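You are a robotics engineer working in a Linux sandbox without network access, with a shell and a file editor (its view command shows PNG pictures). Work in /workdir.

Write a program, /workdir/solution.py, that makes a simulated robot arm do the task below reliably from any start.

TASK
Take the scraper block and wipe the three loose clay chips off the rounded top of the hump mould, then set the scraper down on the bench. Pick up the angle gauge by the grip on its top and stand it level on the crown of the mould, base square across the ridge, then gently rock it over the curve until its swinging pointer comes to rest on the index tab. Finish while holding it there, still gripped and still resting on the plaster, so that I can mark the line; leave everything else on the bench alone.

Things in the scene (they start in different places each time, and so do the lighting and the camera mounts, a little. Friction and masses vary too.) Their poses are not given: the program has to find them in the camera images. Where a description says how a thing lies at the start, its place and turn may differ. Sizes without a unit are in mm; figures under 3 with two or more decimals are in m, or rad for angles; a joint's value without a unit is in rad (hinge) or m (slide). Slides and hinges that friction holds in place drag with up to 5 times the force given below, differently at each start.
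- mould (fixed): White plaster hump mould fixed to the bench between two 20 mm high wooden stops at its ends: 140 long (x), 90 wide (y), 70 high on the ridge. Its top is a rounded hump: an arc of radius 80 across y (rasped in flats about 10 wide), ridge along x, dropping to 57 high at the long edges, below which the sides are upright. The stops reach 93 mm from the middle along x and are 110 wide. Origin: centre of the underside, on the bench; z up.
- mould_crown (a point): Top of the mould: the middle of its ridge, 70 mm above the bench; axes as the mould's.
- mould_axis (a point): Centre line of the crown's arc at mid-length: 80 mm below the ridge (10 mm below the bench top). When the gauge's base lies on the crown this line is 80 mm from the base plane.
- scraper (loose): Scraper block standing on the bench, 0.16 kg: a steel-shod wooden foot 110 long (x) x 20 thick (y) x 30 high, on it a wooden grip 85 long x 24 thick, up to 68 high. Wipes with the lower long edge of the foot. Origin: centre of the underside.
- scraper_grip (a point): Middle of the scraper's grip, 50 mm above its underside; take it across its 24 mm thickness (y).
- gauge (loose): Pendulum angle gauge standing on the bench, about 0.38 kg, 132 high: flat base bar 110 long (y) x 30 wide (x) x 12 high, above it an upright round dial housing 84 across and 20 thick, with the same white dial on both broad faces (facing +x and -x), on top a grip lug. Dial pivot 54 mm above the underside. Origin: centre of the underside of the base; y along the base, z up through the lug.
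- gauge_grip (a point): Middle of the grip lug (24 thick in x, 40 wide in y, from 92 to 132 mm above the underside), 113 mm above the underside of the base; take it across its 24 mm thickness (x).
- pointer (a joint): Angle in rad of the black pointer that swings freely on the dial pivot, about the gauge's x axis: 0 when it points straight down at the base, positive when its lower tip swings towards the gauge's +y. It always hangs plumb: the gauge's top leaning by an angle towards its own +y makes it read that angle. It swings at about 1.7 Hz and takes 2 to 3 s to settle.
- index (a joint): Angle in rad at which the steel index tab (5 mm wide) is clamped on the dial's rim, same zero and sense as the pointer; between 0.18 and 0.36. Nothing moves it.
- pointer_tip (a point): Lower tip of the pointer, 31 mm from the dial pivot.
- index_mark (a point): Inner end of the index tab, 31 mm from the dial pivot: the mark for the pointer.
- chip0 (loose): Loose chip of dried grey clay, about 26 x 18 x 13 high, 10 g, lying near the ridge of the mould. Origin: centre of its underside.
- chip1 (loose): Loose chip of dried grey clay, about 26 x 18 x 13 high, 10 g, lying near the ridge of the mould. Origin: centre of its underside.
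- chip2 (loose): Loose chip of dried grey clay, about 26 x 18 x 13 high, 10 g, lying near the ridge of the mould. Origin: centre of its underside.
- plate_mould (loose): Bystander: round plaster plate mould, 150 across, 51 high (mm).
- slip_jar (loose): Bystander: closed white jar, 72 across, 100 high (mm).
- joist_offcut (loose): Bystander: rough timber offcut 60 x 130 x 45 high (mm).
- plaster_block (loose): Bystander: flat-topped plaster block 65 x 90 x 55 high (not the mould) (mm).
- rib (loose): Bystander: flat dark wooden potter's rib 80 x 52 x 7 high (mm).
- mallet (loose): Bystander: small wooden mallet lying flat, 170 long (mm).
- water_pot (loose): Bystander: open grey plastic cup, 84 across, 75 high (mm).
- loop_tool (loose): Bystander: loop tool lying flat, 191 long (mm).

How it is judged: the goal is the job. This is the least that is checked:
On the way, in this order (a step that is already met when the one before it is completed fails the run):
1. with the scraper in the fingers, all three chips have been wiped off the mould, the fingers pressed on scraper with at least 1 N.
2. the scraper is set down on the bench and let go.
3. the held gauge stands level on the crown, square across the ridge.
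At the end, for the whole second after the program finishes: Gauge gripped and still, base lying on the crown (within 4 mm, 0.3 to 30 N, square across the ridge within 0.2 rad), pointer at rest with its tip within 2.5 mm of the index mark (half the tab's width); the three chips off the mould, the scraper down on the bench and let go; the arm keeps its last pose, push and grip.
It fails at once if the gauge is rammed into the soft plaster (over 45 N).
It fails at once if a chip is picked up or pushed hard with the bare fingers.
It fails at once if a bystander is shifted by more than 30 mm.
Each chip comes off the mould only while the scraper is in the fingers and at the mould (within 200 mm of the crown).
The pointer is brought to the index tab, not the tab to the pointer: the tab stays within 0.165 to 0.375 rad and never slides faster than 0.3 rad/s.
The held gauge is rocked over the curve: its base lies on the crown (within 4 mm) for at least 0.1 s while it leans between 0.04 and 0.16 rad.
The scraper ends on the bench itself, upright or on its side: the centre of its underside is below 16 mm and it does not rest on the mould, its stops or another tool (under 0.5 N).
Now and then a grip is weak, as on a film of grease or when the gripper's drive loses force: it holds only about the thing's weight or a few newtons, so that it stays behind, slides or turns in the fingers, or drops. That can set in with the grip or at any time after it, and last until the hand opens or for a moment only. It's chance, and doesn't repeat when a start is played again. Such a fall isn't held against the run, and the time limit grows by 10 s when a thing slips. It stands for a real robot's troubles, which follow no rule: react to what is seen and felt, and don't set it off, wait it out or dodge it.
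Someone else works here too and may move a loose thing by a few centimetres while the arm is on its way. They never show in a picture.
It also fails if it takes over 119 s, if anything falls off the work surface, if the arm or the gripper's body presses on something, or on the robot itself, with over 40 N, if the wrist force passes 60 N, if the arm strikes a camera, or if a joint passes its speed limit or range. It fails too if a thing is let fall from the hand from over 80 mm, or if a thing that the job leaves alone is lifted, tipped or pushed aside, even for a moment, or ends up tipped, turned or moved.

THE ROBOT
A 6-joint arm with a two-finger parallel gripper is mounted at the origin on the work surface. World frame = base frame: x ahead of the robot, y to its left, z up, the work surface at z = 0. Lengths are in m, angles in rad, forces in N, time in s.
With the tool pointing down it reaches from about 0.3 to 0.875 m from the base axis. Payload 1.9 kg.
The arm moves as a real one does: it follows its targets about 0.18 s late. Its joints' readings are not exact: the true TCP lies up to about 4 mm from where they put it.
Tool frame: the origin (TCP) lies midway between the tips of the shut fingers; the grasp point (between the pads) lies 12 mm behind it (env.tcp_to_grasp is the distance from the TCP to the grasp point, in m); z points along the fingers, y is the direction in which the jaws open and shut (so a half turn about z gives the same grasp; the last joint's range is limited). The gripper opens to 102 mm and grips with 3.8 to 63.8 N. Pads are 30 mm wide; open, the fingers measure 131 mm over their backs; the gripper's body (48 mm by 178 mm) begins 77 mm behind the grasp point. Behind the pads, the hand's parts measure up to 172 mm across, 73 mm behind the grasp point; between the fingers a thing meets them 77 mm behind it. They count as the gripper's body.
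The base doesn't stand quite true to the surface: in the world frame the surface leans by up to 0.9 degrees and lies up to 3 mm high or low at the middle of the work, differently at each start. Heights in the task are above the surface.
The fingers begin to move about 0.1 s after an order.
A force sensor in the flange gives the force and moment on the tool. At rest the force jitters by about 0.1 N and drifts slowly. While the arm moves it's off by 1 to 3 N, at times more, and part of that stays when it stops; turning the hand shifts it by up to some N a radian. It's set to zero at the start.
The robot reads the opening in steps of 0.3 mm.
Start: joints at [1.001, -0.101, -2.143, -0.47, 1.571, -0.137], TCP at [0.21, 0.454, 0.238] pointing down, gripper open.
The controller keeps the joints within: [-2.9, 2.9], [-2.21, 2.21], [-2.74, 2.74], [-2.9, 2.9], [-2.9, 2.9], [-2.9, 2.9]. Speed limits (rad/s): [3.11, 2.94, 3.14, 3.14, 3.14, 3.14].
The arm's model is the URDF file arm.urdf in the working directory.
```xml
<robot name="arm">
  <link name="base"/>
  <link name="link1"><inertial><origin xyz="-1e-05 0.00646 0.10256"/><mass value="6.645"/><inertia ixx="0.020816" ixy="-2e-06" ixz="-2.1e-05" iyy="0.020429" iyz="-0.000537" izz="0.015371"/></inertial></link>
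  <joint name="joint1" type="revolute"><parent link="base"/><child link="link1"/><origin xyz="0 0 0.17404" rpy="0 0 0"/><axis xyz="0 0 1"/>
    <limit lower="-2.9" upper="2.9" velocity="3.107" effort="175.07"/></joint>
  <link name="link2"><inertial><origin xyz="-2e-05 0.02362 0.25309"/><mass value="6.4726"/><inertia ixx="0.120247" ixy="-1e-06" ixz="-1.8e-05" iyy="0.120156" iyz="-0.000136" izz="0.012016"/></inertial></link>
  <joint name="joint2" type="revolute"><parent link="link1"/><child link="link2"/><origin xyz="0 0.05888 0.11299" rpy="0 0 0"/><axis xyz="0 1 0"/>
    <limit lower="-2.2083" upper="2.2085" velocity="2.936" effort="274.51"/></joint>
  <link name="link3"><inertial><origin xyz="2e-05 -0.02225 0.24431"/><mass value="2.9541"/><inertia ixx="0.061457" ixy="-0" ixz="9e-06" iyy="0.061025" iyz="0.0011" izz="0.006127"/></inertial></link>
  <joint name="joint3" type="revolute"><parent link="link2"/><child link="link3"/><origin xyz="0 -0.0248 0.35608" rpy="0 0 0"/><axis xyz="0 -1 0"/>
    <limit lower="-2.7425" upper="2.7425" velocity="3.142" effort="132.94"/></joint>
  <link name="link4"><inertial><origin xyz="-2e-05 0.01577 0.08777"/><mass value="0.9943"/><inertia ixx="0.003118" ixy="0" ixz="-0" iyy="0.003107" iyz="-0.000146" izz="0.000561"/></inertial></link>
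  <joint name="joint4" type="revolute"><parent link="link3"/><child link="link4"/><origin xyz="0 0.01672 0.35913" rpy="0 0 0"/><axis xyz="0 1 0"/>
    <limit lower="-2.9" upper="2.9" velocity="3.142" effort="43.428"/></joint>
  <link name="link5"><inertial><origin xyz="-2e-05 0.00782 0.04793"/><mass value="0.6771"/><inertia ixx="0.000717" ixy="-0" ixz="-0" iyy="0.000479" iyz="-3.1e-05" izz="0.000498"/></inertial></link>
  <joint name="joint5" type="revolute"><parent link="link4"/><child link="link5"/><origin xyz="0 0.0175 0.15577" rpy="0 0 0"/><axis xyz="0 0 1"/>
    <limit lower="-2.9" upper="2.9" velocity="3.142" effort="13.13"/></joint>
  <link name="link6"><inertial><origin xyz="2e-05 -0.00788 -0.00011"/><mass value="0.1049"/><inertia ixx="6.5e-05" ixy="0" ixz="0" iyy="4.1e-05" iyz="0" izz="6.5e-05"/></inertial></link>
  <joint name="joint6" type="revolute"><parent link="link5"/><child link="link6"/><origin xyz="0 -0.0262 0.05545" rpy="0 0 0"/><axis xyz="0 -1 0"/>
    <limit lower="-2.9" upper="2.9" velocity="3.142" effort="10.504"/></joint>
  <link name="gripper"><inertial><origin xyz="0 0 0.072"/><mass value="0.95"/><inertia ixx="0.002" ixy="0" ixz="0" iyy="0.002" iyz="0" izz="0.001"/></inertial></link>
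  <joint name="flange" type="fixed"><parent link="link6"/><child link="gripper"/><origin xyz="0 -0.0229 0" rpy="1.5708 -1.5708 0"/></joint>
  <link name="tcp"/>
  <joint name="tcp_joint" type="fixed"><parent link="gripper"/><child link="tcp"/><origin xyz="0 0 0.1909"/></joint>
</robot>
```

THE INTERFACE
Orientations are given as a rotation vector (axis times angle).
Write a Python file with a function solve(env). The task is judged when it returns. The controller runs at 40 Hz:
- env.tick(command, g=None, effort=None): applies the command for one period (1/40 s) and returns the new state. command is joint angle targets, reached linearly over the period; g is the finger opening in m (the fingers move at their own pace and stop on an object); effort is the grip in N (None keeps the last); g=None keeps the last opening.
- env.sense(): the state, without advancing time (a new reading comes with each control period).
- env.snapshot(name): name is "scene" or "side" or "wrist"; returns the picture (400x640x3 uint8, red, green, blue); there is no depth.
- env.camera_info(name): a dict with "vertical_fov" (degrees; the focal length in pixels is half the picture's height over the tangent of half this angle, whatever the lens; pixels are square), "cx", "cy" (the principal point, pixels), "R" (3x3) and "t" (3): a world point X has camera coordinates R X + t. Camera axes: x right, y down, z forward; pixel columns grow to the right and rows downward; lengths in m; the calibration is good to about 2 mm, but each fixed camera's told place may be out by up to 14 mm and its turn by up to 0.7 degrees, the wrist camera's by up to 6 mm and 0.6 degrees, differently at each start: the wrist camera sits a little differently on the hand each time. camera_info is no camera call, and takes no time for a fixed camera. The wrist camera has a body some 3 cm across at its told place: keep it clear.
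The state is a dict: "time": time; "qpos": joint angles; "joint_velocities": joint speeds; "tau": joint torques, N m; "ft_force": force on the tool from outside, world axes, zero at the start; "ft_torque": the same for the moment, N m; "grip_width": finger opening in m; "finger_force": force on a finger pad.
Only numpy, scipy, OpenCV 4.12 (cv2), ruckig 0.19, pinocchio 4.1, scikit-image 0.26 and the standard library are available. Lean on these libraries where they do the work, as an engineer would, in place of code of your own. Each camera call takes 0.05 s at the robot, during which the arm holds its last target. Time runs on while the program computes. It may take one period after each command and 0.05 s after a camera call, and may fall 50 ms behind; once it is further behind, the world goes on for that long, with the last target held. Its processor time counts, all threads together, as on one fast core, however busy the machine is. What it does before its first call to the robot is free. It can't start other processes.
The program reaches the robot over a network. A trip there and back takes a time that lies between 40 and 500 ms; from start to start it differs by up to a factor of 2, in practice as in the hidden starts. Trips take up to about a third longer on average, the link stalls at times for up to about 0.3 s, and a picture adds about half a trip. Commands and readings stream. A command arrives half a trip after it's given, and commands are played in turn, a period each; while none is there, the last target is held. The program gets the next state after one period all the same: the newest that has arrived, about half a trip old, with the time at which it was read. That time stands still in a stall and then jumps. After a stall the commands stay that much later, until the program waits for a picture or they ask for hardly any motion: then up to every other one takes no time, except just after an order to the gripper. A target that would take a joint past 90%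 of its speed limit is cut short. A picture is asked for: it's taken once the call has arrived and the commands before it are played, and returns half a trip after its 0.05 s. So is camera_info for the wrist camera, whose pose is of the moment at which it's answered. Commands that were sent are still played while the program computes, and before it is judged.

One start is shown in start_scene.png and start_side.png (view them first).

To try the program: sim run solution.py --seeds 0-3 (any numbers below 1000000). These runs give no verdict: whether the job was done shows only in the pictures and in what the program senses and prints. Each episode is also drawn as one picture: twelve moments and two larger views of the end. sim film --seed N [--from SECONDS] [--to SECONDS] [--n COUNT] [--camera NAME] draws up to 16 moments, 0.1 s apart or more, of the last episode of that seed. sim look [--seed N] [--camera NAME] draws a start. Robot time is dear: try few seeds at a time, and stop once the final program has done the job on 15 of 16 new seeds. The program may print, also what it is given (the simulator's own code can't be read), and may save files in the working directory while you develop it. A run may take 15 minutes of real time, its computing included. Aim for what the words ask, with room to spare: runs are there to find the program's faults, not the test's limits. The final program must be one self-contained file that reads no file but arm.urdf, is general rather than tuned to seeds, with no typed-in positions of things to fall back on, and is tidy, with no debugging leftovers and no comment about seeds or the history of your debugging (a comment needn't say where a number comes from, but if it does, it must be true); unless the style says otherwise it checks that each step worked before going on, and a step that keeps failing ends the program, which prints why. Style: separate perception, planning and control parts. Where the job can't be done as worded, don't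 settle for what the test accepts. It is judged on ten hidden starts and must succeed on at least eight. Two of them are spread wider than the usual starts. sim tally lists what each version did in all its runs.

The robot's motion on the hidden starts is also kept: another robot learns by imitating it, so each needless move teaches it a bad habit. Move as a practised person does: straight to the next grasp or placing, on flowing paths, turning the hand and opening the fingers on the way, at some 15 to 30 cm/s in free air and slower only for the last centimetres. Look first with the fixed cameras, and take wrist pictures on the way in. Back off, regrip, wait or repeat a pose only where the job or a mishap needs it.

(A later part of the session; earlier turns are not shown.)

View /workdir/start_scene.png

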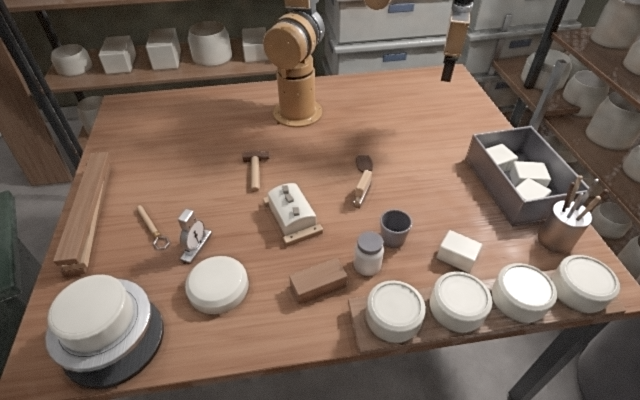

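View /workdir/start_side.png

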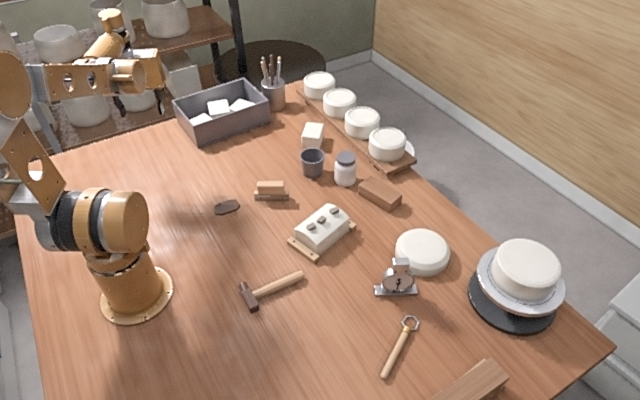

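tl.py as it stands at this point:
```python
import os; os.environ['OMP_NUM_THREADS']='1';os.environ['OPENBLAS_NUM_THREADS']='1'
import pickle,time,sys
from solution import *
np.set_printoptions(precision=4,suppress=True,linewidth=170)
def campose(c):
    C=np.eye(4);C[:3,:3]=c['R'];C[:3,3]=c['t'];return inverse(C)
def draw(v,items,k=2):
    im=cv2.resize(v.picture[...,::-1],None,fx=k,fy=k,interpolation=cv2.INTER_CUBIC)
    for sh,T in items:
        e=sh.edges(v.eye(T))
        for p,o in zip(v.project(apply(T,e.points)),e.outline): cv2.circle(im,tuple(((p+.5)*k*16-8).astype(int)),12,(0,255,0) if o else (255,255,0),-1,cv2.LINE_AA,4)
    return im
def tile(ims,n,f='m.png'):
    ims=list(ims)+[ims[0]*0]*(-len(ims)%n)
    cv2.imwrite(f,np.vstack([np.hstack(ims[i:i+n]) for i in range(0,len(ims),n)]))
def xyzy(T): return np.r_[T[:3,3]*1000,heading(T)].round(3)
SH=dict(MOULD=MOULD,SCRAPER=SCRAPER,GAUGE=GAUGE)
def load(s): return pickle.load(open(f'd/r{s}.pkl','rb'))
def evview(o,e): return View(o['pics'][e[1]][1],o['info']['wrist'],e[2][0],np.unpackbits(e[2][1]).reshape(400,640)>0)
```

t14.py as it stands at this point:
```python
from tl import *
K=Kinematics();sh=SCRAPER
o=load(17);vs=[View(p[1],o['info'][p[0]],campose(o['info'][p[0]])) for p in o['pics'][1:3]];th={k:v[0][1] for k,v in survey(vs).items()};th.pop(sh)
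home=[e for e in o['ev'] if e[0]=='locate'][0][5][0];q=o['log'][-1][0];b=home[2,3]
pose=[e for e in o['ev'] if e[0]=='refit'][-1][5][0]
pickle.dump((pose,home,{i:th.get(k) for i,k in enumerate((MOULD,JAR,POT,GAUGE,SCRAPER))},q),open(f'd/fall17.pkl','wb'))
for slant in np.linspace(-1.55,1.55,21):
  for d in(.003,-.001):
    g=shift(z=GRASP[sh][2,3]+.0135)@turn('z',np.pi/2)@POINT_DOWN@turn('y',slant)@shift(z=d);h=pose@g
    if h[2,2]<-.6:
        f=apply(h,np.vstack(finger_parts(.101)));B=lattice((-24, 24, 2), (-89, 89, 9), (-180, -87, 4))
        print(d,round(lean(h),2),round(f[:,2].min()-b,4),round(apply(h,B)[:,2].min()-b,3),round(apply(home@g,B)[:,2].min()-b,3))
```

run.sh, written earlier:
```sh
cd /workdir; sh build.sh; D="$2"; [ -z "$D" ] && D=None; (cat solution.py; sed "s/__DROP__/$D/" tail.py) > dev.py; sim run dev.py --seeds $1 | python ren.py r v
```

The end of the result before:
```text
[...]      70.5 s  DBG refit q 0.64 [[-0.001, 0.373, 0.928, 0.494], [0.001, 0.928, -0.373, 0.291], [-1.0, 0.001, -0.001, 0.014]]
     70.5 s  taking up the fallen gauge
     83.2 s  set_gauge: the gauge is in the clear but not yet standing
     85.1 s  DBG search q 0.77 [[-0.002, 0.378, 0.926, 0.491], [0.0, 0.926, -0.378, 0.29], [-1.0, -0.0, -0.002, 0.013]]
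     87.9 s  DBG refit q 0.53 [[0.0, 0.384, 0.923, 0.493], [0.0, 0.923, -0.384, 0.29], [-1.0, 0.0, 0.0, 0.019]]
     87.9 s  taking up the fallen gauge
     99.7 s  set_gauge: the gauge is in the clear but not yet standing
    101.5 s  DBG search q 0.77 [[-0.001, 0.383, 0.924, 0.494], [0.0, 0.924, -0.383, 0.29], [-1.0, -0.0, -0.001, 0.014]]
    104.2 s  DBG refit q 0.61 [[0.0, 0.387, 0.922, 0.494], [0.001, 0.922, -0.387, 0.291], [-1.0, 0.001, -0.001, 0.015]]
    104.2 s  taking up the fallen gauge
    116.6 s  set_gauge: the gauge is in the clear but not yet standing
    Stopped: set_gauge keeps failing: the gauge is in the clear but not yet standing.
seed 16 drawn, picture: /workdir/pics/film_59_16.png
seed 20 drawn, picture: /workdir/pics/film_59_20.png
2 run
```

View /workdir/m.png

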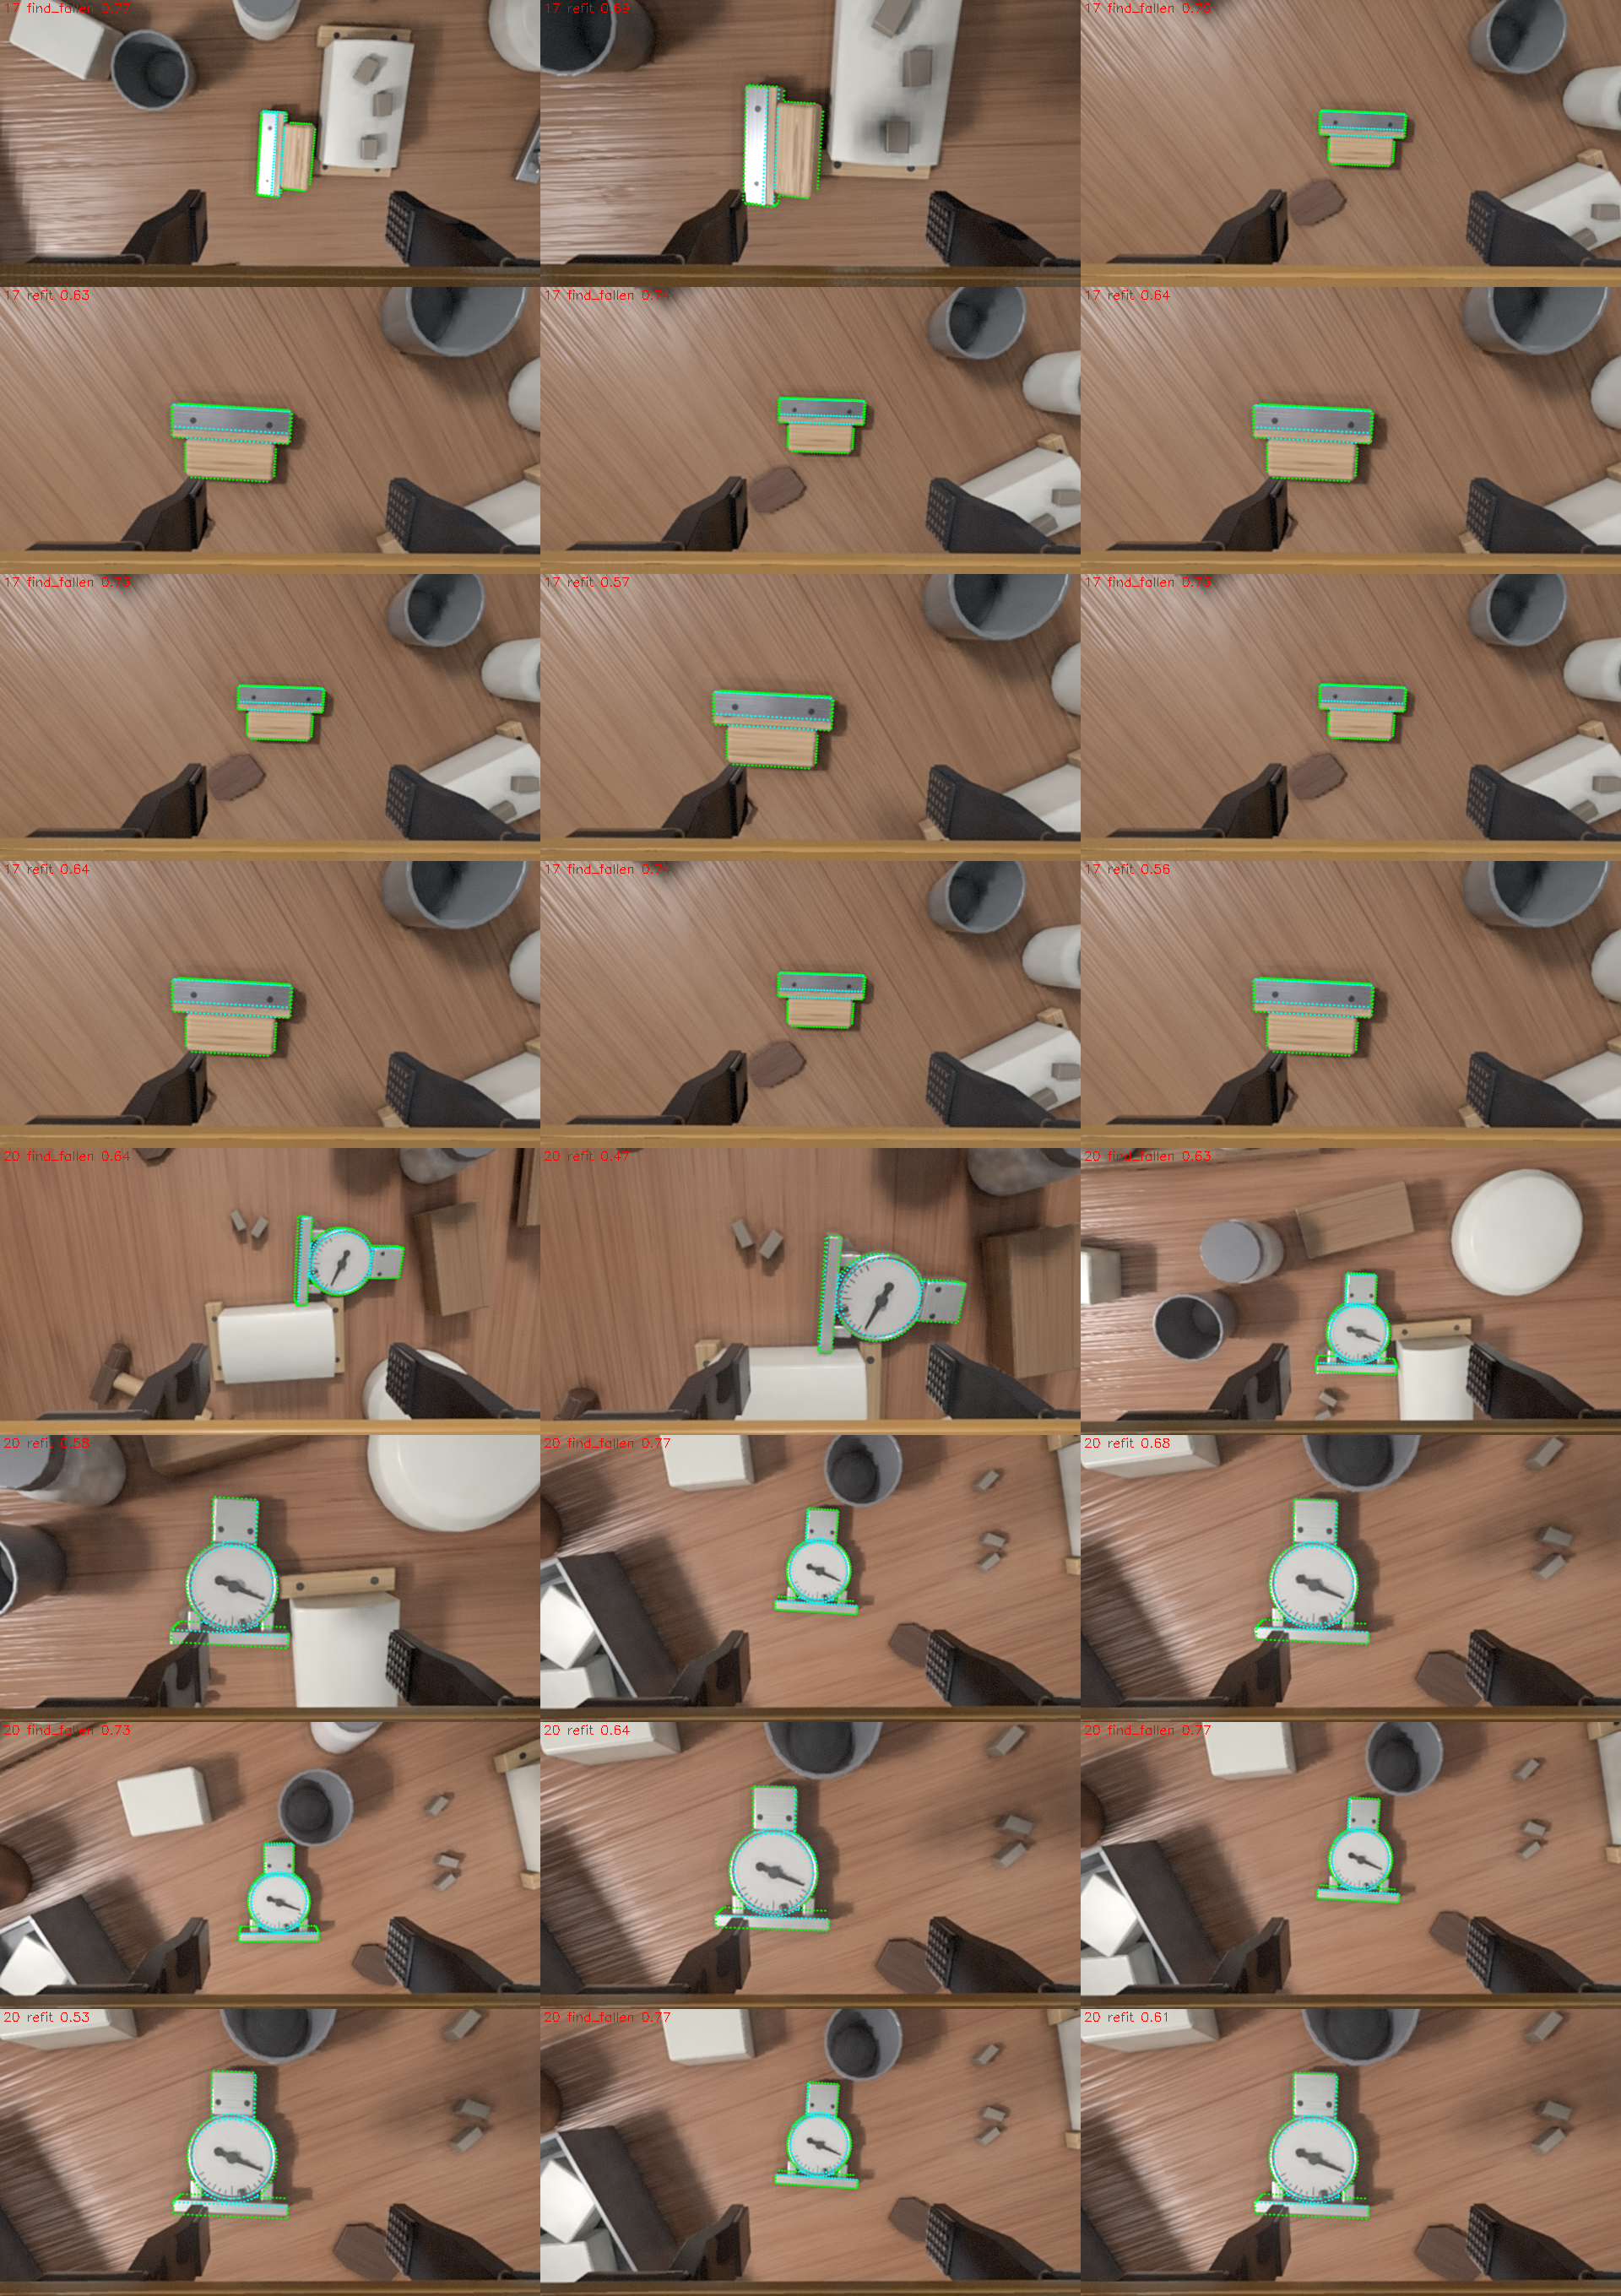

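```bash
cd /workdir; cat > t14.py <<'E'
from tl import *
import collections
K=Kinematics()
for s,sh in((17,SCRAPER),(20,GAUGE)):
  o=load(s);vs=[View(p[1],o['info'][p[0]],campose(o['info'][p[0]])) for p in o['pics'][1:3]];th={k:v[0][1] for k,v in survey(vs).items()};th.pop(sh)
  home=[e for e in o['ev'] if e[0]=='locate' and SH[e[3][0]] is sh][0][5][0];e=[e for e in o['ev'] if e[0]=='refit'][-1];q=o['pics'][e[1]][2]['qpos']
  pose=e[5][0];b=apply(pose,sh.corners)[:,2].min()
  pickle.dump((pose,home,{i:th.get(k) for i,k in enumerate((MOULD,JAR,POT,GAUGE,SCRAPER))},q),open(f'd/fall{s}.pkl','wb'))
  spots=[p@x for p in spare_places(sh,home,th) for x in(np.eye(4),HALF_TURN)]
  n=[0];orig=K.trace
  def tr(legs,q):
      r=orig(legs,q);n[0]+=1
      if n[0]%8==1:
          path=flowing_path(to_coordinates(K.hand(q)),legs);J=[q]
          try:
              for c in path[::4]:J.append(K.joints(to_hand(c),J[-1]))
          except Failure as f: print('  fail',len(J),len(path)//4,J[-1],c);return r
          J=np.array(J);print('  ',r is not None,J.min(0).round(2),J.max(0).round(2),np.abs(np.diff(J,axis=0)).max()*10,min(K.wrist(a)[:,2].min() for a in J))
      return r
  K.trace=tr;print(s,plan_righting(sh,pose,spots,b,th,K,q) is not None,n);K.trace=orig
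L=load(20)['log'];K=Kinematics()
for c,g,e,r in L:
    if 38.4<r['time']<39.8 or 64.7<r['time']<65.5: print(round(r['time'],2),g,r['grip_width'],round(r['finger_force'],1),r['ft_force'].round(1),round(K.hand(r['qpos'])[2,3],4)) if len(L)and int(r['time']*40)%3==0 else 0
E
python t14.py
```

```text
  fail 60 76 [ 0.47    0.5568 -1.2547  0.609   1.206   2.8352] [ 0.4614  0.2157  0.197  -2.1992 -0.8402  0.6128]
   False [-0.02 -0.05 -2.7  -2.33  1.2  -0.77] [ 0.51  1.02 -1.07  0.65  2.07  2.88] 2.4538617037087285 0.13545587108946622
   False [-0.15  0.1  -2.7  -2.73  1.57 -0.87] [ 0.22  1.28 -2.17 -0.76  2.38  2.45] 2.17369030661531 0.06971534203457103
  fail 74 76 [ 0.5051  0.8989 -1.0478  0.5282  1.2203  2.8765] [ 0.5103  0.2725  0.081  -2.1999 -0.7684  0.5605]
   True [-0.19  0.05 -2.65 -2.72  1.57 -0.78] [ 0.22  1.35 -2.14 -0.76  2.49  2.37] 1.6687441827312877 0.02786829721942291
  fail 82 86 [-0.0065  1.4938 -1.9706 -2.8697  2.4274 -0.4715] [ 0.4866  0.24    0.0616  0.9406  0.9662 -0.7033]
  fail 10 61 [-0.0678  0.3972 -2.7197 -1.9603  2.1454 -0.8939] [ 0.4301  0.1691  0.1512  0.9479  0.5924 -0.4263]
   False [-0.06  0.1  -2.7  -2.66  1.57 -0.87] [ 0.22  1.25 -2.17 -0.76  2.33  2.52] 2.17369030661531 0.06140778819167242
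17 False [61]
  fail 61 63 [ 0.6356  1.6546 -1.2364 -2.8665  0.5388  0.0214] [ 0.5269  0.2353  0.1177 -0.3969 -0.6018 -1.4373]
   False [ 0.28  0.22 -2.14 -2.81  0.39  0.02] [ 0.79  1.68 -1.11 -0.41  1.59  0.76] 2.869441869041236 -0.09063892170915072
  fail 50 63 [ 0.6529  1.2792 -1.6473 -2.8758  0.522   0.0443] [ 0.5195  0.2216  0.2286 -0.3969 -0.6016 -1.4368]
  fail 49 63 [ 0.5822  1.2106 -1.7652 -2.8468  0.596   0.1073] [ 0.5317  0.1938  0.2434 -0.3969 -0.5969 -1.4256]
  fail 54 74 [ 0.1317  1.0538 -0.3058  1.2955  2.0473 -2.0789] [0.5387 0.2522 0.2519 2.073  0.4701 1.1219]
  fail 48 62 [ 0.6747  1.2293 -1.7284 -2.8405  0.5025  0.1033] [ 0.5088  0.2264  0.2404 -0.3969 -0.599  -1.4307]
20 False [46]
38.41 None 0.055878 0.0 [ 8.3 -2.5 -0.3] 0.0914
38.48 None 0.055878 0.0 [ 8.5 -3.4 -0.9] 0.0807
38.56 None 0.055878 0.0 [ 8.4 -2.6 -0.4] 0.0712
38.63 None 0.055878 0.0 [ 8.4 -3.5 -0.3] 0.0632
38.71 None 0.055878 0.0 [ 7.6 -3.4  0. ] 0.0564
38.72 None 0.055878 0.0 [ 7.5 -3.   0.2] 0.0557
38.77 None 0.055878 0.0 [ 7.7 -3.5  0.3] 0.0505
38.87 None 0.055878 0.0 [ 7.2 -3.5  0.2] 0.0417
38.93 None 0.055878 0.0 [ 8.2 -3.5  0.3] 0.0349
39.01 None 0.055878 0.0 [ 8.1 -3.2 -0.3] 0.0276
39.16 None 0.055878 0.0 [ 7.3 -3.1  0. ] 0.0167
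39.23 None 0.055878 0.0 [ 8.  -3.4 -0.4] 0.0139
39.31 None 0.055878 0.0 [ 7.7 -3.4 -0.1] 0.012
39.39 None 0.055878 0.0 [ 8.  -3.4  0.1] 0.0103
39.46 None 0.055878 0.0 [ 7.6 -3.1  0.2] 0.0088
39.53 None 0.055878 0.0 [ 7.6 -3.1  0.5] 0.0069
39.61 None 0.055878 5.0 [ 1.3 -1.   9.9] 0.0055
39.62 None 0.055878 6.7 [-3.3 -0.3 13.9] 0.0054
39.77 0.1 0.055878 12.0 [-15.7   1.5  24.1] 0.0053
64.82 None 0.055878 0.0 [ 8.5 -5.2 -0.3] 0.0185
64.88 None 0.055878 0.0 [ 8.9 -5.1 -0.5] 0.0145
64.95 None 0.055878 0.0 [ 8.9 -5.4 -0.4] 0.0123
65.03 None 0.055878 0.0 [ 9.  -5.1  0.2] 0.0117
65.03 None 0.055878 0.0 [ 9.  -5.1  0.2] 0.0117
65.04 None 0.055878 0.0 [ 9.  -5.2  0.1] 0.0116
65.18 None 0.055878 0.0 [ 8.9 -5.5 -0.1] 0.0094
65.26 None 0.055878 0.0 [ 8.8 -5.   0.3] 0.0072
65.33 None 0.055878 0.0 [ 9.1 -5.6  0.4] 0.0053
65.41 None 0.055878 0.0 [ 8.9 -5.3 -0.5] 0.0033
65.48 None 0.055878 0.0 [ 8.8 -4.8 -0.2] 0.0023
```

```bash
cd /workdir && wc -l src/*.py && cat src/0head.py src/1geom.py src/3plan.py
```

```bash
cd /workdir && cat src/4ctrl.py; cat run.sh tail.py t14.py
```

```bash
cd /workdir && cat src/5task.py
```

```bash
cd /workdir && cat src/2perc.py
```

```text
   30 src/0head.py
  233 src/1geom.py
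  407 src/2perc.py
  285 src/3plan.py
  151 src/4ctrl.py
  401 src/5task.py
 1507 total
"""Wipe the clay chips off the hump mould, then rock the angle gauge to its index tab.

The parts, in order:
  geometry    poses and the shapes of the things
  perception  finds those shapes in the pictures; reads the chips and the dial
  planning    kinematics, grasps, paths and their timing
  control     streams paths to the arm; guarded and force-controlled moves
  task        the steps of the job, each with its check and recovery
"""
import copy
import os
from collections import deque, namedtuple
from itertools import accumulate, product

import cv2
import numpy as np
import pinocchio as pin
from ruckig import InputParameter, Ruckig, Trajectory
from scipy import ndimage
from scipy.interpolate import PchipInterpolator
from scipy.spatial import ConvexHull
from scipy.spatial.transform import Rotation

cv2.setNumThreads(1)


class Failure(Exception):
    """A step that keeps failing, or that cannot be done safely."""


# ============================================================================
# Geometry
# ============================================================================
MM = 1e-3
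UP = np.array([0.0, 0.0, 1.0])
CROWN_RADIUS = 80 * MM
CROWN_HEIGHT = 70 * MM
PIVOT_HEIGHT = 54 * MM
GRIP_THICKNESS = 24 * MM
INDEX_RANGE = (0.18, 0.36)


def shift(x=0.0, y=0.0, z=0.0):
    T = np.eye(4)
    T[:3, 3] = x, y, z
    return T


def turn(axis, angle):
    T = np.eye(4)
    T[:3, :3] = cv2.Rodrigues(np.eye(3)["xyz".index(axis)] * angle)[0]
    return T


def twist(v):
    """Pose from a translation and a rotation vector."""
    T = shift(*v[:3])
    T[:3, :3] = cv2.Rodrigues(np.array(v[3:], float))[0]
    return T


def raised(T, height):
    return shift(z=height) @ T


def inverse(T):
    return np.linalg.inv(T)


def apply(T, points):
    return np.asarray(points) @ T[:3, :3].T + T[:3, 3]


def heading(T):
    return np.arctan2(T[1, 0], T[0, 0])


def lean(T):
    """Angle between a frame's z axis and the vertical, up or down."""
    return np.arccos(min(1.0, abs(T[2, 2])))


def wrap(angle, period=2 * np.pi):
    return (angle + period / 2) % period - period / 2


def unit(v):
    return v / np.maximum(np.linalg.norm(v, axis=-1, keepdims=True), 1e-12)


def dot(a, b):
    return np.sum(a * b, axis=-1)


def box(x, y, z):
    """Corners of a box, given its three ranges in mm."""
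    return np.array([(a, b, c) for a in x for b in y for c in z]) * MM


def prism(x, outline):
    """Corners of a (y, z) outline drawn out over a range of x, in mm."""
    return np.array([(a, b, c) for a in x for b, c in outline]) * MM


def circle(radius, count=24):
    angles = np.arange(count) * 2 * np.pi / count
    return radius * np.c_[np.cos(angles), np.sin(angles)]


def cylinder(radius, z):
    return np.array([(a, b, c) for a, b in circle(radius, 16) for c in z]) * MM


def lattice(x, y, z):
    """Points on a grid; each argument is a value or (first, last, count), in mm."""
    axes = [np.linspace(*a) if isinstance(a, tuple) else [a] for a in (x, y, z)]
    return np.stack(np.meshgrid(*axes), -1).reshape(-1, 3) * MM


Edges = namedtuple("Edges", "points tangents outward outline")
GREY, PALE = 0, 1


class Shape:
    """A thing as convex parts with rounded edges, with what it shows to a camera.

    parts: (corners, edge radius) each; patches: (colour cue, surface points, weight) each;
    rings: closed lines drawn on its surface; period: the turn about z that looks the same.
    """

    def __init__(self, parts, patches, rings=(), period=np.pi, spacing=4 * MM):
        self.patches, self.period = patches, period
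        self.hulls, rows = [], []
        for corners, radius in parts:
            hull = ConvexHull(corners)
            self.hulls.append(np.unique(hull.equations.round(7), axis=0))
            for face, neighbours in enumerate(hull.neighbors):
                for other in neighbours[neighbours > face]:
                    n1, n2 = hull.equations[[face, other], :3]
                    if n1 @ n2 < 0.9999:
                        a, b = corners[np.intersect1d(*hull.simplices[[face, other]])]
                        rows += self._sample(a, b, n1, n2, radius, spacing)
        for ring, normal in rings:
            for a, b in zip(ring, np.roll(ring, 1, axis=0)):
                rows += self._sample(a, b, normal, normal, 0.0, spacing)
        self.core, self.tangent, self.n1, self.n2, self.radius = map(np.array, zip(*rows))
        bend = dot(self.n1, self.n2)
        self.drawn = ((bend < 0.7) & (self.radius < 3 * MM)) | (bend > 0.9999)
        self.corners = np.vstack([corners for corners, _ in parts])

    @staticmethod
    def _sample(a, b, n1, n2, radius, spacing):
        length = np.linalg.norm(b - a)
        tangent = (b - a) / length
        if length > 4 * radius:
            a, b = a + radius * tangent, b - radius * tangent
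        count = max(1, round(length / spacing))
        inset = radius * (n1 + n2) / (1 + n1 @ n2)
        return [(a + (b - a) * (k + 0.5) / count - inset, tangent, n1, n2, radius)
                for k in range(count)]

    def end_on(self, axis, sides):
        """A copy that shows all edges along one axis, rounded ones too, and the others only if `sides`."""
        other, across = copy.copy(self), np.abs(self.tangent[:, axis]) > 0.99
        other.drawn, other.patches = self.drawn | (across & (dot(self.n1, self.n2) < 0.7)), []
        for name in ("core", "tangent", "n1", "n2", "radius", "drawn"):
            setattr(other, name, getattr(other, name)[across | sides])
        return other

    def distance(self, points):
        """How far, at least, each point lies outside the shape."""
        return np.min([(points @ planes[:, :3].T + planes[:, 3]).max(axis=1) for planes in self.hulls], axis=0)

    def hides(self, points, eye, reach=1.0):
        """Which rays from the eye meet the shape within `reach` times the way to their point."""
        hit = np.zeros(len(points), bool)
        for planes in self.hulls:
            height = planes[:, :3] @ eye + planes[:, 3] + 0.3 * MM
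            rate = (points - eye) @ planes[:, :3].T
            t = -height / np.where(np.abs(rate) < 1e-12, 1e-12, rate)
            enter = np.where(rate < 0, t, 0.0).max(axis=1)
            leave = np.where(rate >= 0, t, reach).min(axis=1)
            hit |= enter < np.minimum(leave, reach)
        return hit

    def edges(self, eye):
        """The edges seen from `eye`; `outline` marks those against the background."""
        view = unit(eye - self.core)
        front1, front2 = dot(self.n1, view) > 0, dot(self.n2, view) > 0
        rim = front1 != front2
        keep = rim | (front1 & self.drawn)
        middle = unit(self.n1 + self.n2)
        outward = unit(np.cross(self.tangent, view))
        outward *= np.where(dot(outward, middle) < 0, -1, 1)[:, None]
        points = self.core + self.radius[:, None] * np.where(rim[:, None], outward, middle)
        sharp = self.core + self.radius[:, None] * middle * np.sqrt(2)
        keep &= np.abs(dot(self.tangent, view)) < 0.95
        keep[keep] = ~self.hides((sharp + MM * middle * ~rim[:, None])[keep], eye)
        points, outward = points[keep], outward[keep]
        outline = rim[keep] & ~self.hides(points + 4 * MM * outward, eye, reach=9.0)
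        return Edges(points, self.tangent[keep], outward, outline)


def mould_shape():
    arc = [(80 * np.sin(a), 80 * np.cos(a) - 10) for a in np.linspace(-0.5974, 0.5974, 11)]
    top = np.array([(x, y, z) for x in np.linspace(-62, 62, 7) for y, z in arc[1:-1:2]]) * MM
    stops = np.vstack([lattice(x, (-48, 48, 7), 20) for x in (-84, 84)])
    return Shape([(prism((-70, 70), arc + [(-45, 0), (45, 0)]), 0.0),
                  (box((70, 93), (-55, 55), (0, 20)), MM),
                  (box((-93, -70), (-55, 55), (0, 20)), MM)],
                 [(GREY, top, 0.3), (PALE, stops, 0.3)], spacing=5 * MM)


def scraper_shape(spacing=4 * MM):
    wood = np.vstack([lattice((-38, 38, 9), (-6, 6, 2), 68),
                      lattice((-38, 38, 6), (-12, 12, 2), (42, 58, 2)),
                      lattice((-50, 50, 2), (-5, 5, 2), 30)])
    return Shape([(box((-53.5, 53.5), (-10, 10), (0, 20)), 0.5 * MM),
                  (box((-55, 55), (-8.3, 8.3), (0, 30)), 0.5 * MM),
                  (box((-42.5, 42.5), (-11.8, 11.8), (30, 68)), 4.5 * MM)], [(PALE, wood, 0.6)], spacing=spacing)


def gauge_shape(spacing=4 * MM):
    """The lug's bevel mirrors the bench, so its visible top is smaller than the lug."""
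    metal = np.vstack([lattice((-7, 7, 3), (-15, 15, 4), 132)]
                      + [lattice((-9, 9, 3), (y - 3, y + 3, 2), 12) for y in (-48, 48)])
    dial = circle(37.5) + (0, 54)
    return Shape([(box((-14.7, 14.7), (-54.7, 54.7), (0, 12)), 0.0),
                  (prism((-10, 10), circle(42) + (0, 54)), 0.0),
                  (box((-11, 11), (-19, 19), (92, 132)), 0.0)], [(GREY, metal, 0.6)],
                 rings=[(prism([side * 10.5], dial), np.array([side, 0.0, 0.0])) for side in (-1, 1)],
                 spacing=spacing)


def handle_shape():
    """The handle of the mallet or the loop tool, which is of the same wood as the scraper."""
    return Shape([(prism((-60, 60), circle(9, 12) + (0, 10)), 0.0)],
                 [(PALE, lattice((-55, 55, 12), 0, 19), 0.6)])


def finger_parts(opening):
    """Pad, tip and shank of both fingers in the tool frame."""
    outlines = [(14.5, [(0.8, -0.5), (3.8, -0.5), (3.8, -24), (0.8, -24)]),
                (15, [(3.8, 0.5), (10.1, 0.5), (10.1, -27.5), (3.8, -27.5)]),
                (15, [(3.8, -27.5), (10.1, -27.5), (17.2, -47), (15, -75), (3.8, -75)])]
    return [prism((-half, half), [(side * (y + opening / MM / 2), z) for y, z in outline])
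            for side in (-1, 1) for half, outline in outlines]


def round_shape(radius, height):
    top = np.c_[circle(0.8 * radius, 12), np.full(12, height)] * MM
    return Shape([(cylinder(radius, (0, height)), 0.0)], [(GREY, top, 0.6)], period=0.0, spacing=8 * MM)


MOULD, SCRAPER, GAUGE = mould_shape(), scraper_shape(), gauge_shape()
JAR, POT, HANDLE = round_shape(35, 100), round_shape(41, 75), handle_shape()
# A held thing is seen end on: the edges that run from pad to pad tell how it sits.
HELD = {SCRAPER: scraper_shape(2 * MM).end_on(1, True), GAUGE: gauge_shape(2 * MM).end_on(0, False)}
# A gauge that has fallen over shows its faces in place of its tops.
FALLEN = {SCRAPER: SCRAPER, GAUGE: copy.copy(GAUGE)}
FALLEN[GAUGE].patches = [(GREY, np.vstack([GAUGE.patches[0][1], lattice((-11, 11, 2), (-12, 12, 3), (30, 125, 8))]), 0.6)]


# ============================================================================
# Planning
# ============================================================================
PERIOD = 1 / 40
FREE_SPEED = 0.28
POINT_DOWN = turn("x", np.pi)
HALF_TURN = turn("z", np.pi)
OPENING = 0.054
SNUG = 0.016  # how much wider than a fallen tool's grip the fingers open
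SKIM = 1.5 * MM

# The hand in the frame of the thing it holds.
GRASP = {SCRAPER: shift(z=0.0385) @ POINT_DOWN,
         GAUGE: shift(z=0.1015) @ turn("z", np.pi / 2) @ POINT_DOWN}
GRIP_SIZE = {SCRAPER: (0.085, GRIP_THICKNESS), GAUGE: (GRIP_THICKNESS, 0.04)}
# For keeping clear of a thing: the axis and half length of its footprint, the radius round that, its height.
BULK = {MOULD: (0, 0.05, 0.07, 0.070), SCRAPER: (0, 0.045, 0.014, 0.068), GAUGE: (1, 0.042, 0.018, 0.132),
        JAR: (0, 0.0, 0.036, 0.100), POT: (0, 0.0, 0.042, 0.075)}
LOW_THINGS = 0.055


class Kinematics:
    def __init__(self):
        path = os.path.join(os.path.dirname(os.path.abspath(__file__)), "arm.urdf")
        self.model = pin.buildModelFromUrdf(path if os.path.exists(path) else "arm.urdf")
        self.data = self.model.createData()
        self.tcp = self.model.getFrameId("tcp")

    def hand(self, q):
        pin.framesForwardKinematics(self.model, self.data, np.asarray(q, float))
        return self.data.oMf[self.tcp].homogeneous.copy()

    def wrist(self, q):
        """Where the last three joints are."""
        self.hand(q)
        return np.array([self.data.oMi[k].translation for k in (4, 5, 6)])

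    def joints(self, hand, near):
        """Joint angles for a pose of the hand, on the branch of `near`."""
        q = np.array(near, float)
        for _ in range(30):
            now = self.hand(q)
            error = np.r_[hand[:3, 3] - now[:3, 3], pin.log3(hand[:3, :3] @ now[:3, :3].T)]
            if np.abs(error).max() < 1e-6:
                if np.all(np.abs(q) < self.model.upperPositionLimit - 0.02):
                    return q
                break
            J = pin.computeFrameJacobian(self.model, self.data, q, self.tcp, pin.LOCAL_WORLD_ALIGNED)
            step = np.linalg.solve(J.T @ J + 1e-6 * np.eye(6), J.T @ error)
            q += step * min(1.0, 0.4 / np.abs(step).max())
        raise Failure(f"the hand cannot reach {hand[:3, 3].round(3)}")

    def trace(self, legs, q):
        """Joint angles along the legs, or None if the arm cannot follow them with ease."""
        path = flowing_path(to_coordinates(self.hand(q)), legs)
        try:
            joints = np.array(list(accumulate(
                [*path[::4], path[-1]], lambda near, c: self.joints(to_hand(c), near), initial=q)))
        except Failure:
            return None
        easy = (np.abs(np.diff(joints, axis=0)).max() < 2.6 * 4 * PERIOD
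                and np.all(np.abs(joints) < self.model.upperPositionLimit - 0.06) and joints[:, 2].max() < -0.3)
        return joints if easy else None


def bearing(hand):
    """The first joint's angle that puts the hand there, roughly: the arm is offset sideways."""
    return np.arctan2(hand[1, 3], hand[0, 3]) - 0.019 / np.hypot(*hand[:2, 3])


def to_coordinates(hand):
    """(x, y, z, yaw, lean about x, lean about y), with the yaw the last joint can take."""
    axis = np.cross(UP, -hand[:3, 2])
    tip = unit(axis) * np.arctan2(np.linalg.norm(axis), -hand[2, 2])
    yaw = heading(twist(np.r_[0, 0, 0, -tip]) @ hand)
    return np.r_[hand[:3, 3], bearing(hand) + wrap(yaw - bearing(hand)), tip[:2]]


def to_hand(c):
    return twist([*c[:3], c[4], c[5], 0.0]) @ turn("z", c[3]) @ POINT_DOWN


def wrist_turn(hand):
    return to_coordinates(hand)[3] - bearing(hand)


def facing(pose, tool, before, after=None):
    """The pose or its half turn, whichever lets a hand at `pose @ tool` turn least on its way
    from the hand pose `before` and on to the hand pose `after` (or its half turn)."""
    def cost(option):
        hand = option @ tool
        yaw = to_coordinates(hand)[3]
        total = abs(yaw - to_coordinates(before)[3]) + 10 * max(0.0, abs(wrist_turn(hand)) - 2.2)
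        if after is not None:
            total += 1.5 * min(abs(to_coordinates(h)[3] - yaw) for h in (after, after @ HALF_TURN)
                         if abs(wrist_turn(h)) < 2.2)
        return total
    return min((pose, pose @ HALF_TURN), key=cost)


def progress(length, angle, speed):
    """A jerk-limited run from 0 to 1, a value per period, and the periods it takes to speed up."""
    move, result = InputParameter(1), Trajectory(1)
    move.target_position = [1.0]
    rate = min(speed / max(length, 1e-4), 1.7 / max(angle, 1e-4))
    push = min(min(0.9, 5 * speed) / max(length, 1e-4), 4.5 / max(angle, 1e-4))
    move.max_velocity, move.max_acceleration, move.max_jerk = [rate], [push], [7 * push]
    Ruckig(1).calculate(move, result)
    times = np.linspace(0, result.duration, int(result.duration / PERIOD) + 2)
    run = np.array([result.at_time(t)[0][0] for t in times])
    steps = np.diff(run)
    return run, int(np.argmax(steps > 0.97 * steps.max()))


def flowing_path(start, legs):
    """Coordinates of the hand for each period. A leg is (pose or list of poses, speed);
    each begins while the one before it slows down, which rounds the corners."""
    here, steps, last_ramp = start, np.zeros((0, 6)), 0
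    for poses, speed in legs:
        line = np.array([here] + [to_coordinates(p) for p in np.reshape(poses, (-1, 4, 4))])
        lengths = np.linalg.norm(np.diff(line[:, :3], axis=0), axis=1)
        angles = np.linalg.norm(np.diff(line[:, 3:], axis=0), axis=1)
        knots = np.r_[0, np.cumsum(lengths + 0.005 * angles)]
        if knots[-1] < 1e-5:
            continue
        keep = np.r_[True, np.diff(knots) > 1e-6]
        run, ramp = progress(lengths.sum(), angles.sum(), speed)
        new = np.diff(PchipInterpolator(knots[keep] / knots[-1], line[keep])(run), axis=0)
        overlap = min(ramp, last_ramp, len(steps))
        steps = np.vstack([steps, np.zeros((len(new) - overlap, 6))])
        steps[-len(new):] += new
        here, last_ramp = line[-1], ramp
    steps = np.vstack([np.zeros((2, 6)), steps, np.zeros((2, 6))])
    return start + np.cumsum(ndimage.uniform_filter1d(steps, 5, axis=0, mode="constant"), axis=0)


def gap(points, shape, pose):
    """Least distance in plan from the points to a thing."""
    axis, half, radius, _ = BULK[shape]
    offset = np.reshape(points, (-1, 3))[:, :2] - pose[:2, 3]
    along = np.clip(offset @ pose[:2, axis], -half, half)
    return np.linalg.norm(offset - along[:, None] * pose[:2, axis], axis=1).min() - radius


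def crossing(start, end):
    """Hand poses from start to end: a straight line, bowed out where it would fold the elbow too far."""
    a, b = to_coordinates(start), to_coordinates(end)
    line = np.linspace(a, b, 21)
    radii = np.linalg.norm(line[:, :2], axis=1)
    k = radii.argmin()
    lacking = min(0.43, radii[0], radii[-1]) - radii[k]
    if lacking > 0:
        bow = np.sin(np.linspace(0, np.pi, len(line)))
        line[:, :2] += np.outer(bow, line[k, :2] / radii[k]) * min(lacking / bow[k], 2 * lacking)
    return [to_hand(c) for c in line]


def clear_height(things, start, end, width):
    """Height above the bench at which something `width` in radius passes from start to end."""
    line = np.array(crossing(start, end))[:, :3, 3]
    return 0.022 + max([LOW_THINGS] + [BULK[shape][3] for shape, pose in things.items()
                                       if gap(line, shape, pose) < width + 0.025])


def over(start, end, level, speed=FREE_SPEED):
    """Legs from start to end that cross no lower than `level`."""
    up, down = (raised(pose, max(0.0, level - pose[2, 3])) for pose in (start, end))
    return [(up, speed), (crossing(up, down)[1:], speed), (end, speed)]


def dial_viewpoints(gauge, mount, things, hand):
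    """(face, hand pose) pairs, best first, that show the wrist camera a dial face on the way to the grasp."""
    options = []
    for side, distance in product((-1, 1), (0.32, 0.35, 0.38)):
        sight = gauge[:3, 0] * side * np.sin(0.68) + UP * np.cos(0.68)
        pose = gauge @ turn("y", 0.35 * side) @ GRASP[GAUGE]
        eye = gauge[:3, 3] + PIVOT_HEIGHT * UP + distance * sight + 0.035 * pose[:3, 0]
        pose[:3, 3] = eye - pose[:3, :3] @ mount[:3, 3]
        cost = np.linalg.norm(pose[:3, 3] - hand[:3, 3]) + distance
        for shape, other in things.items():
            ray = gauge[:3, 3] + sight * np.linspace(0.01, BULK[shape][3] - 0.015, 8)[:, None] / sight[2]
            cost += shape is not GAUGE and gap(ray, shape, other) < 0.005
        options.append((cost, side, pose))
    return [option[1:] for option in sorted(options, key=lambda option: option[0])]


def spare_places(shape, home, things):
    """Where to stand a thing: its old place first, then free places round it."""
    axis, half = BULK[shape][:2]
    places = [shift(*offset, 0.0) @ home for radius in (0.04, 0.075) for offset in circle(radius, 8)]
    line = np.linspace(-half, half, 5)[:, None] * np.eye(3)[axis]
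    return [home] + [place for place in places if all(
        gap(apply(place, line), other, pose) > 0.045 for other, pose in things.items() if other is not shape)][:4]


def wiping_side(mould, things, chips):
    """Towards which side (the sign of the mould's y) to wipe: where there is most room for
    the chips, unless one is already well down a slope."""
    if len(chips) and np.abs(chips[:, 1]).max() > 0.038:
        return np.sign(chips[np.abs(chips[:, 1]).argmax(), 1])

    def crowding(side):
        swept = apply(mould, lattice((-55, 55, 5), 65 * side, 0))
        landing = apply(mould, lattice((-55, 55, 5), (70 * side, 170 * side, 5), 0))
        return sum(4 * max(0.0, 0.035 - gap(swept, shape, pose))
                   + (1.0 if shape is SCRAPER else 0.3) * max(0.0, 0.04 - gap(landing, shape, pose))
                   for shape, pose in things.items() if shape is not MOULD)
    return min((-1, 1), key=crowding)


def wiping_stroke(mould, side, chips):
    """Poses of the scraper as its leading edge skims the arc, from behind the chips to the far edge."""
    middle = np.clip((chips[:, 0].min() + chips[:, 0].max()) / 2, -0.02, 0.02) if len(chips) else 0.0
    first = np.clip((side * chips[:, 1]).min() - 0.022, -0.055, -0.04) if len(chips) else -0.046
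    sole = np.linspace(-0.01, 0.01, 11)
    poses = []
    for y in np.linspace(first, 0.038, 16):
        tilt = 0.15 * (1 - np.cos(np.pi * np.clip((y + 0.02) / 0.058, 0, 1)))
        under = np.clip(y + sole * np.cos(tilt), -0.045, 0.045)
        z = np.max(np.sqrt(CROWN_RADIUS ** 2 - under ** 2) + sole * np.sin(tilt)) + CROWN_HEIGHT - CROWN_RADIUS
        poses.append(mould @ shift(middle, side * y, z) @ turn("x", -side * tilt))
    return poses


def rocked(stand, angle):
    """The gauge, rolled without sliding from `stand` on the crown until it leans towards its +y."""
    return (stand @ shift(z=-CROWN_RADIUS) @ turn("x", -angle)
            @ shift(y=-CROWN_RADIUS * angle, z=CROWN_RADIUS))


def lies_flat(scraper, bench, mould):
    """Whether the scraper stands or lies on its side on the bare bench, away from the mould."""
    corners = apply(scraper, SCRAPER.corners)
    level = max(scraper[2, 2], abs(scraper[2, 1])) > np.cos(0.12) and abs(scraper[2, 0]) < 0.05
    return (level and corners[:, 2].min() < bench + 5 * MM
            and MOULD.distance(apply(inverse(mould), corners)).min() > 2 * MM)


Righting = namedtuple("Righting", "grasp width place reach carry")


def room_for_hand(hand, opening, bench, things):
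    """Whether the fingers stay off the bench and the known things, and the hand's body above low ones too."""
    fingers = apply(hand, np.vstack(finger_parts(opening)))
    body = apply(hand, np.vstack([lattice((-24, 24, 2), (-89, 89, 9), (-180, -87, 4)), lattice((50, 90, 2), -17, -165)]))
    return (fingers[:, 2].min() > bench + 2.5 * MM and body[:, 2].min() > bench + LOW_THINGS + 4 * MM
            and all(shape.distance(apply(inverse(pose), points)).min() > margin
                    for shape, pose in things.items() for points, margin in ((fingers, 2 * MM), (body, 10 * MM))))


def plan_righting(shape, pose, places, bench, things, kinematics, q):
    """Find a slanting grasp on a fallen thing's grip that can also take it to one of the poses in `places`."""
    options = []
    for across, width in enumerate(GRIP_SIZE[shape]):
        opening = width + SNUG
        for slant, flip, depth in product(np.linspace(-1.55, 1.55, 27), (0, np.pi), np.linspace(-0.004, 0.011, 6)):
            grasp = (shift(z=GRASP[shape][2, 3] + 0.0135) @ turn("z", np.pi / 2 * (1 - across)) @ POINT_DOWN
                     @ turn("y", slant) @ turn("z", flip) @ shift(z=depth))
            hand = pose @ grasp
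            if hand[2, 2] < -0.6 and room_for_hand(hand, opening, bench, things):
                for rank, place in enumerate(places):
                    swing = np.linalg.norm(pin.log3(place[:3, :3] @ pose[:3, :3].T))
                    cost = lean(hand) ** 2 + 0.5 * lean(place @ grasp) ** 2 - 60 * depth + 0.15 * swing + 0.1 * rank
                    options.append((cost, grasp, width, opening, place))

    traced = 0
    for _, grasp, width, opening, place in sorted(options, key=lambda option: option[0]):
        pick, drop = pose @ grasp, place @ grasp
        if not room_for_hand(drop, opening, apply(place, shape.corners)[:, 2].min() - 2 * MM, things):
            continue
        before = pick @ shift(z=-0.06)
        level = bench + 0.12 + GRASP[shape][2, 3] + 0.03
        reach = [(raised(before, max(0.0, bench + 0.15 - before[2, 3])), FREE_SPEED), (before, 0.15),
                 (pick @ shift(z=-0.012), 0.1), (pick, 0.025)]
        carry = over(pick, raised(drop, 0.04), level, 0.2)
        joints = kinematics.trace(reach + carry + [(drop, 0.2), (drop @ shift(z=-0.06), 0.2)], q)
        if joints is not None and all(kinematics.wrist(angles)[:, 2].min() > bench + 0.13
                                      and abs(angles[4] - np.pi / 2) < 1.3 and abs(angles[3]) < 1.9 for angles in joints):
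            return Righting(grasp, width, place, reach, carry)
        traced += 1
        if traced > 60:
            break
    return None
```

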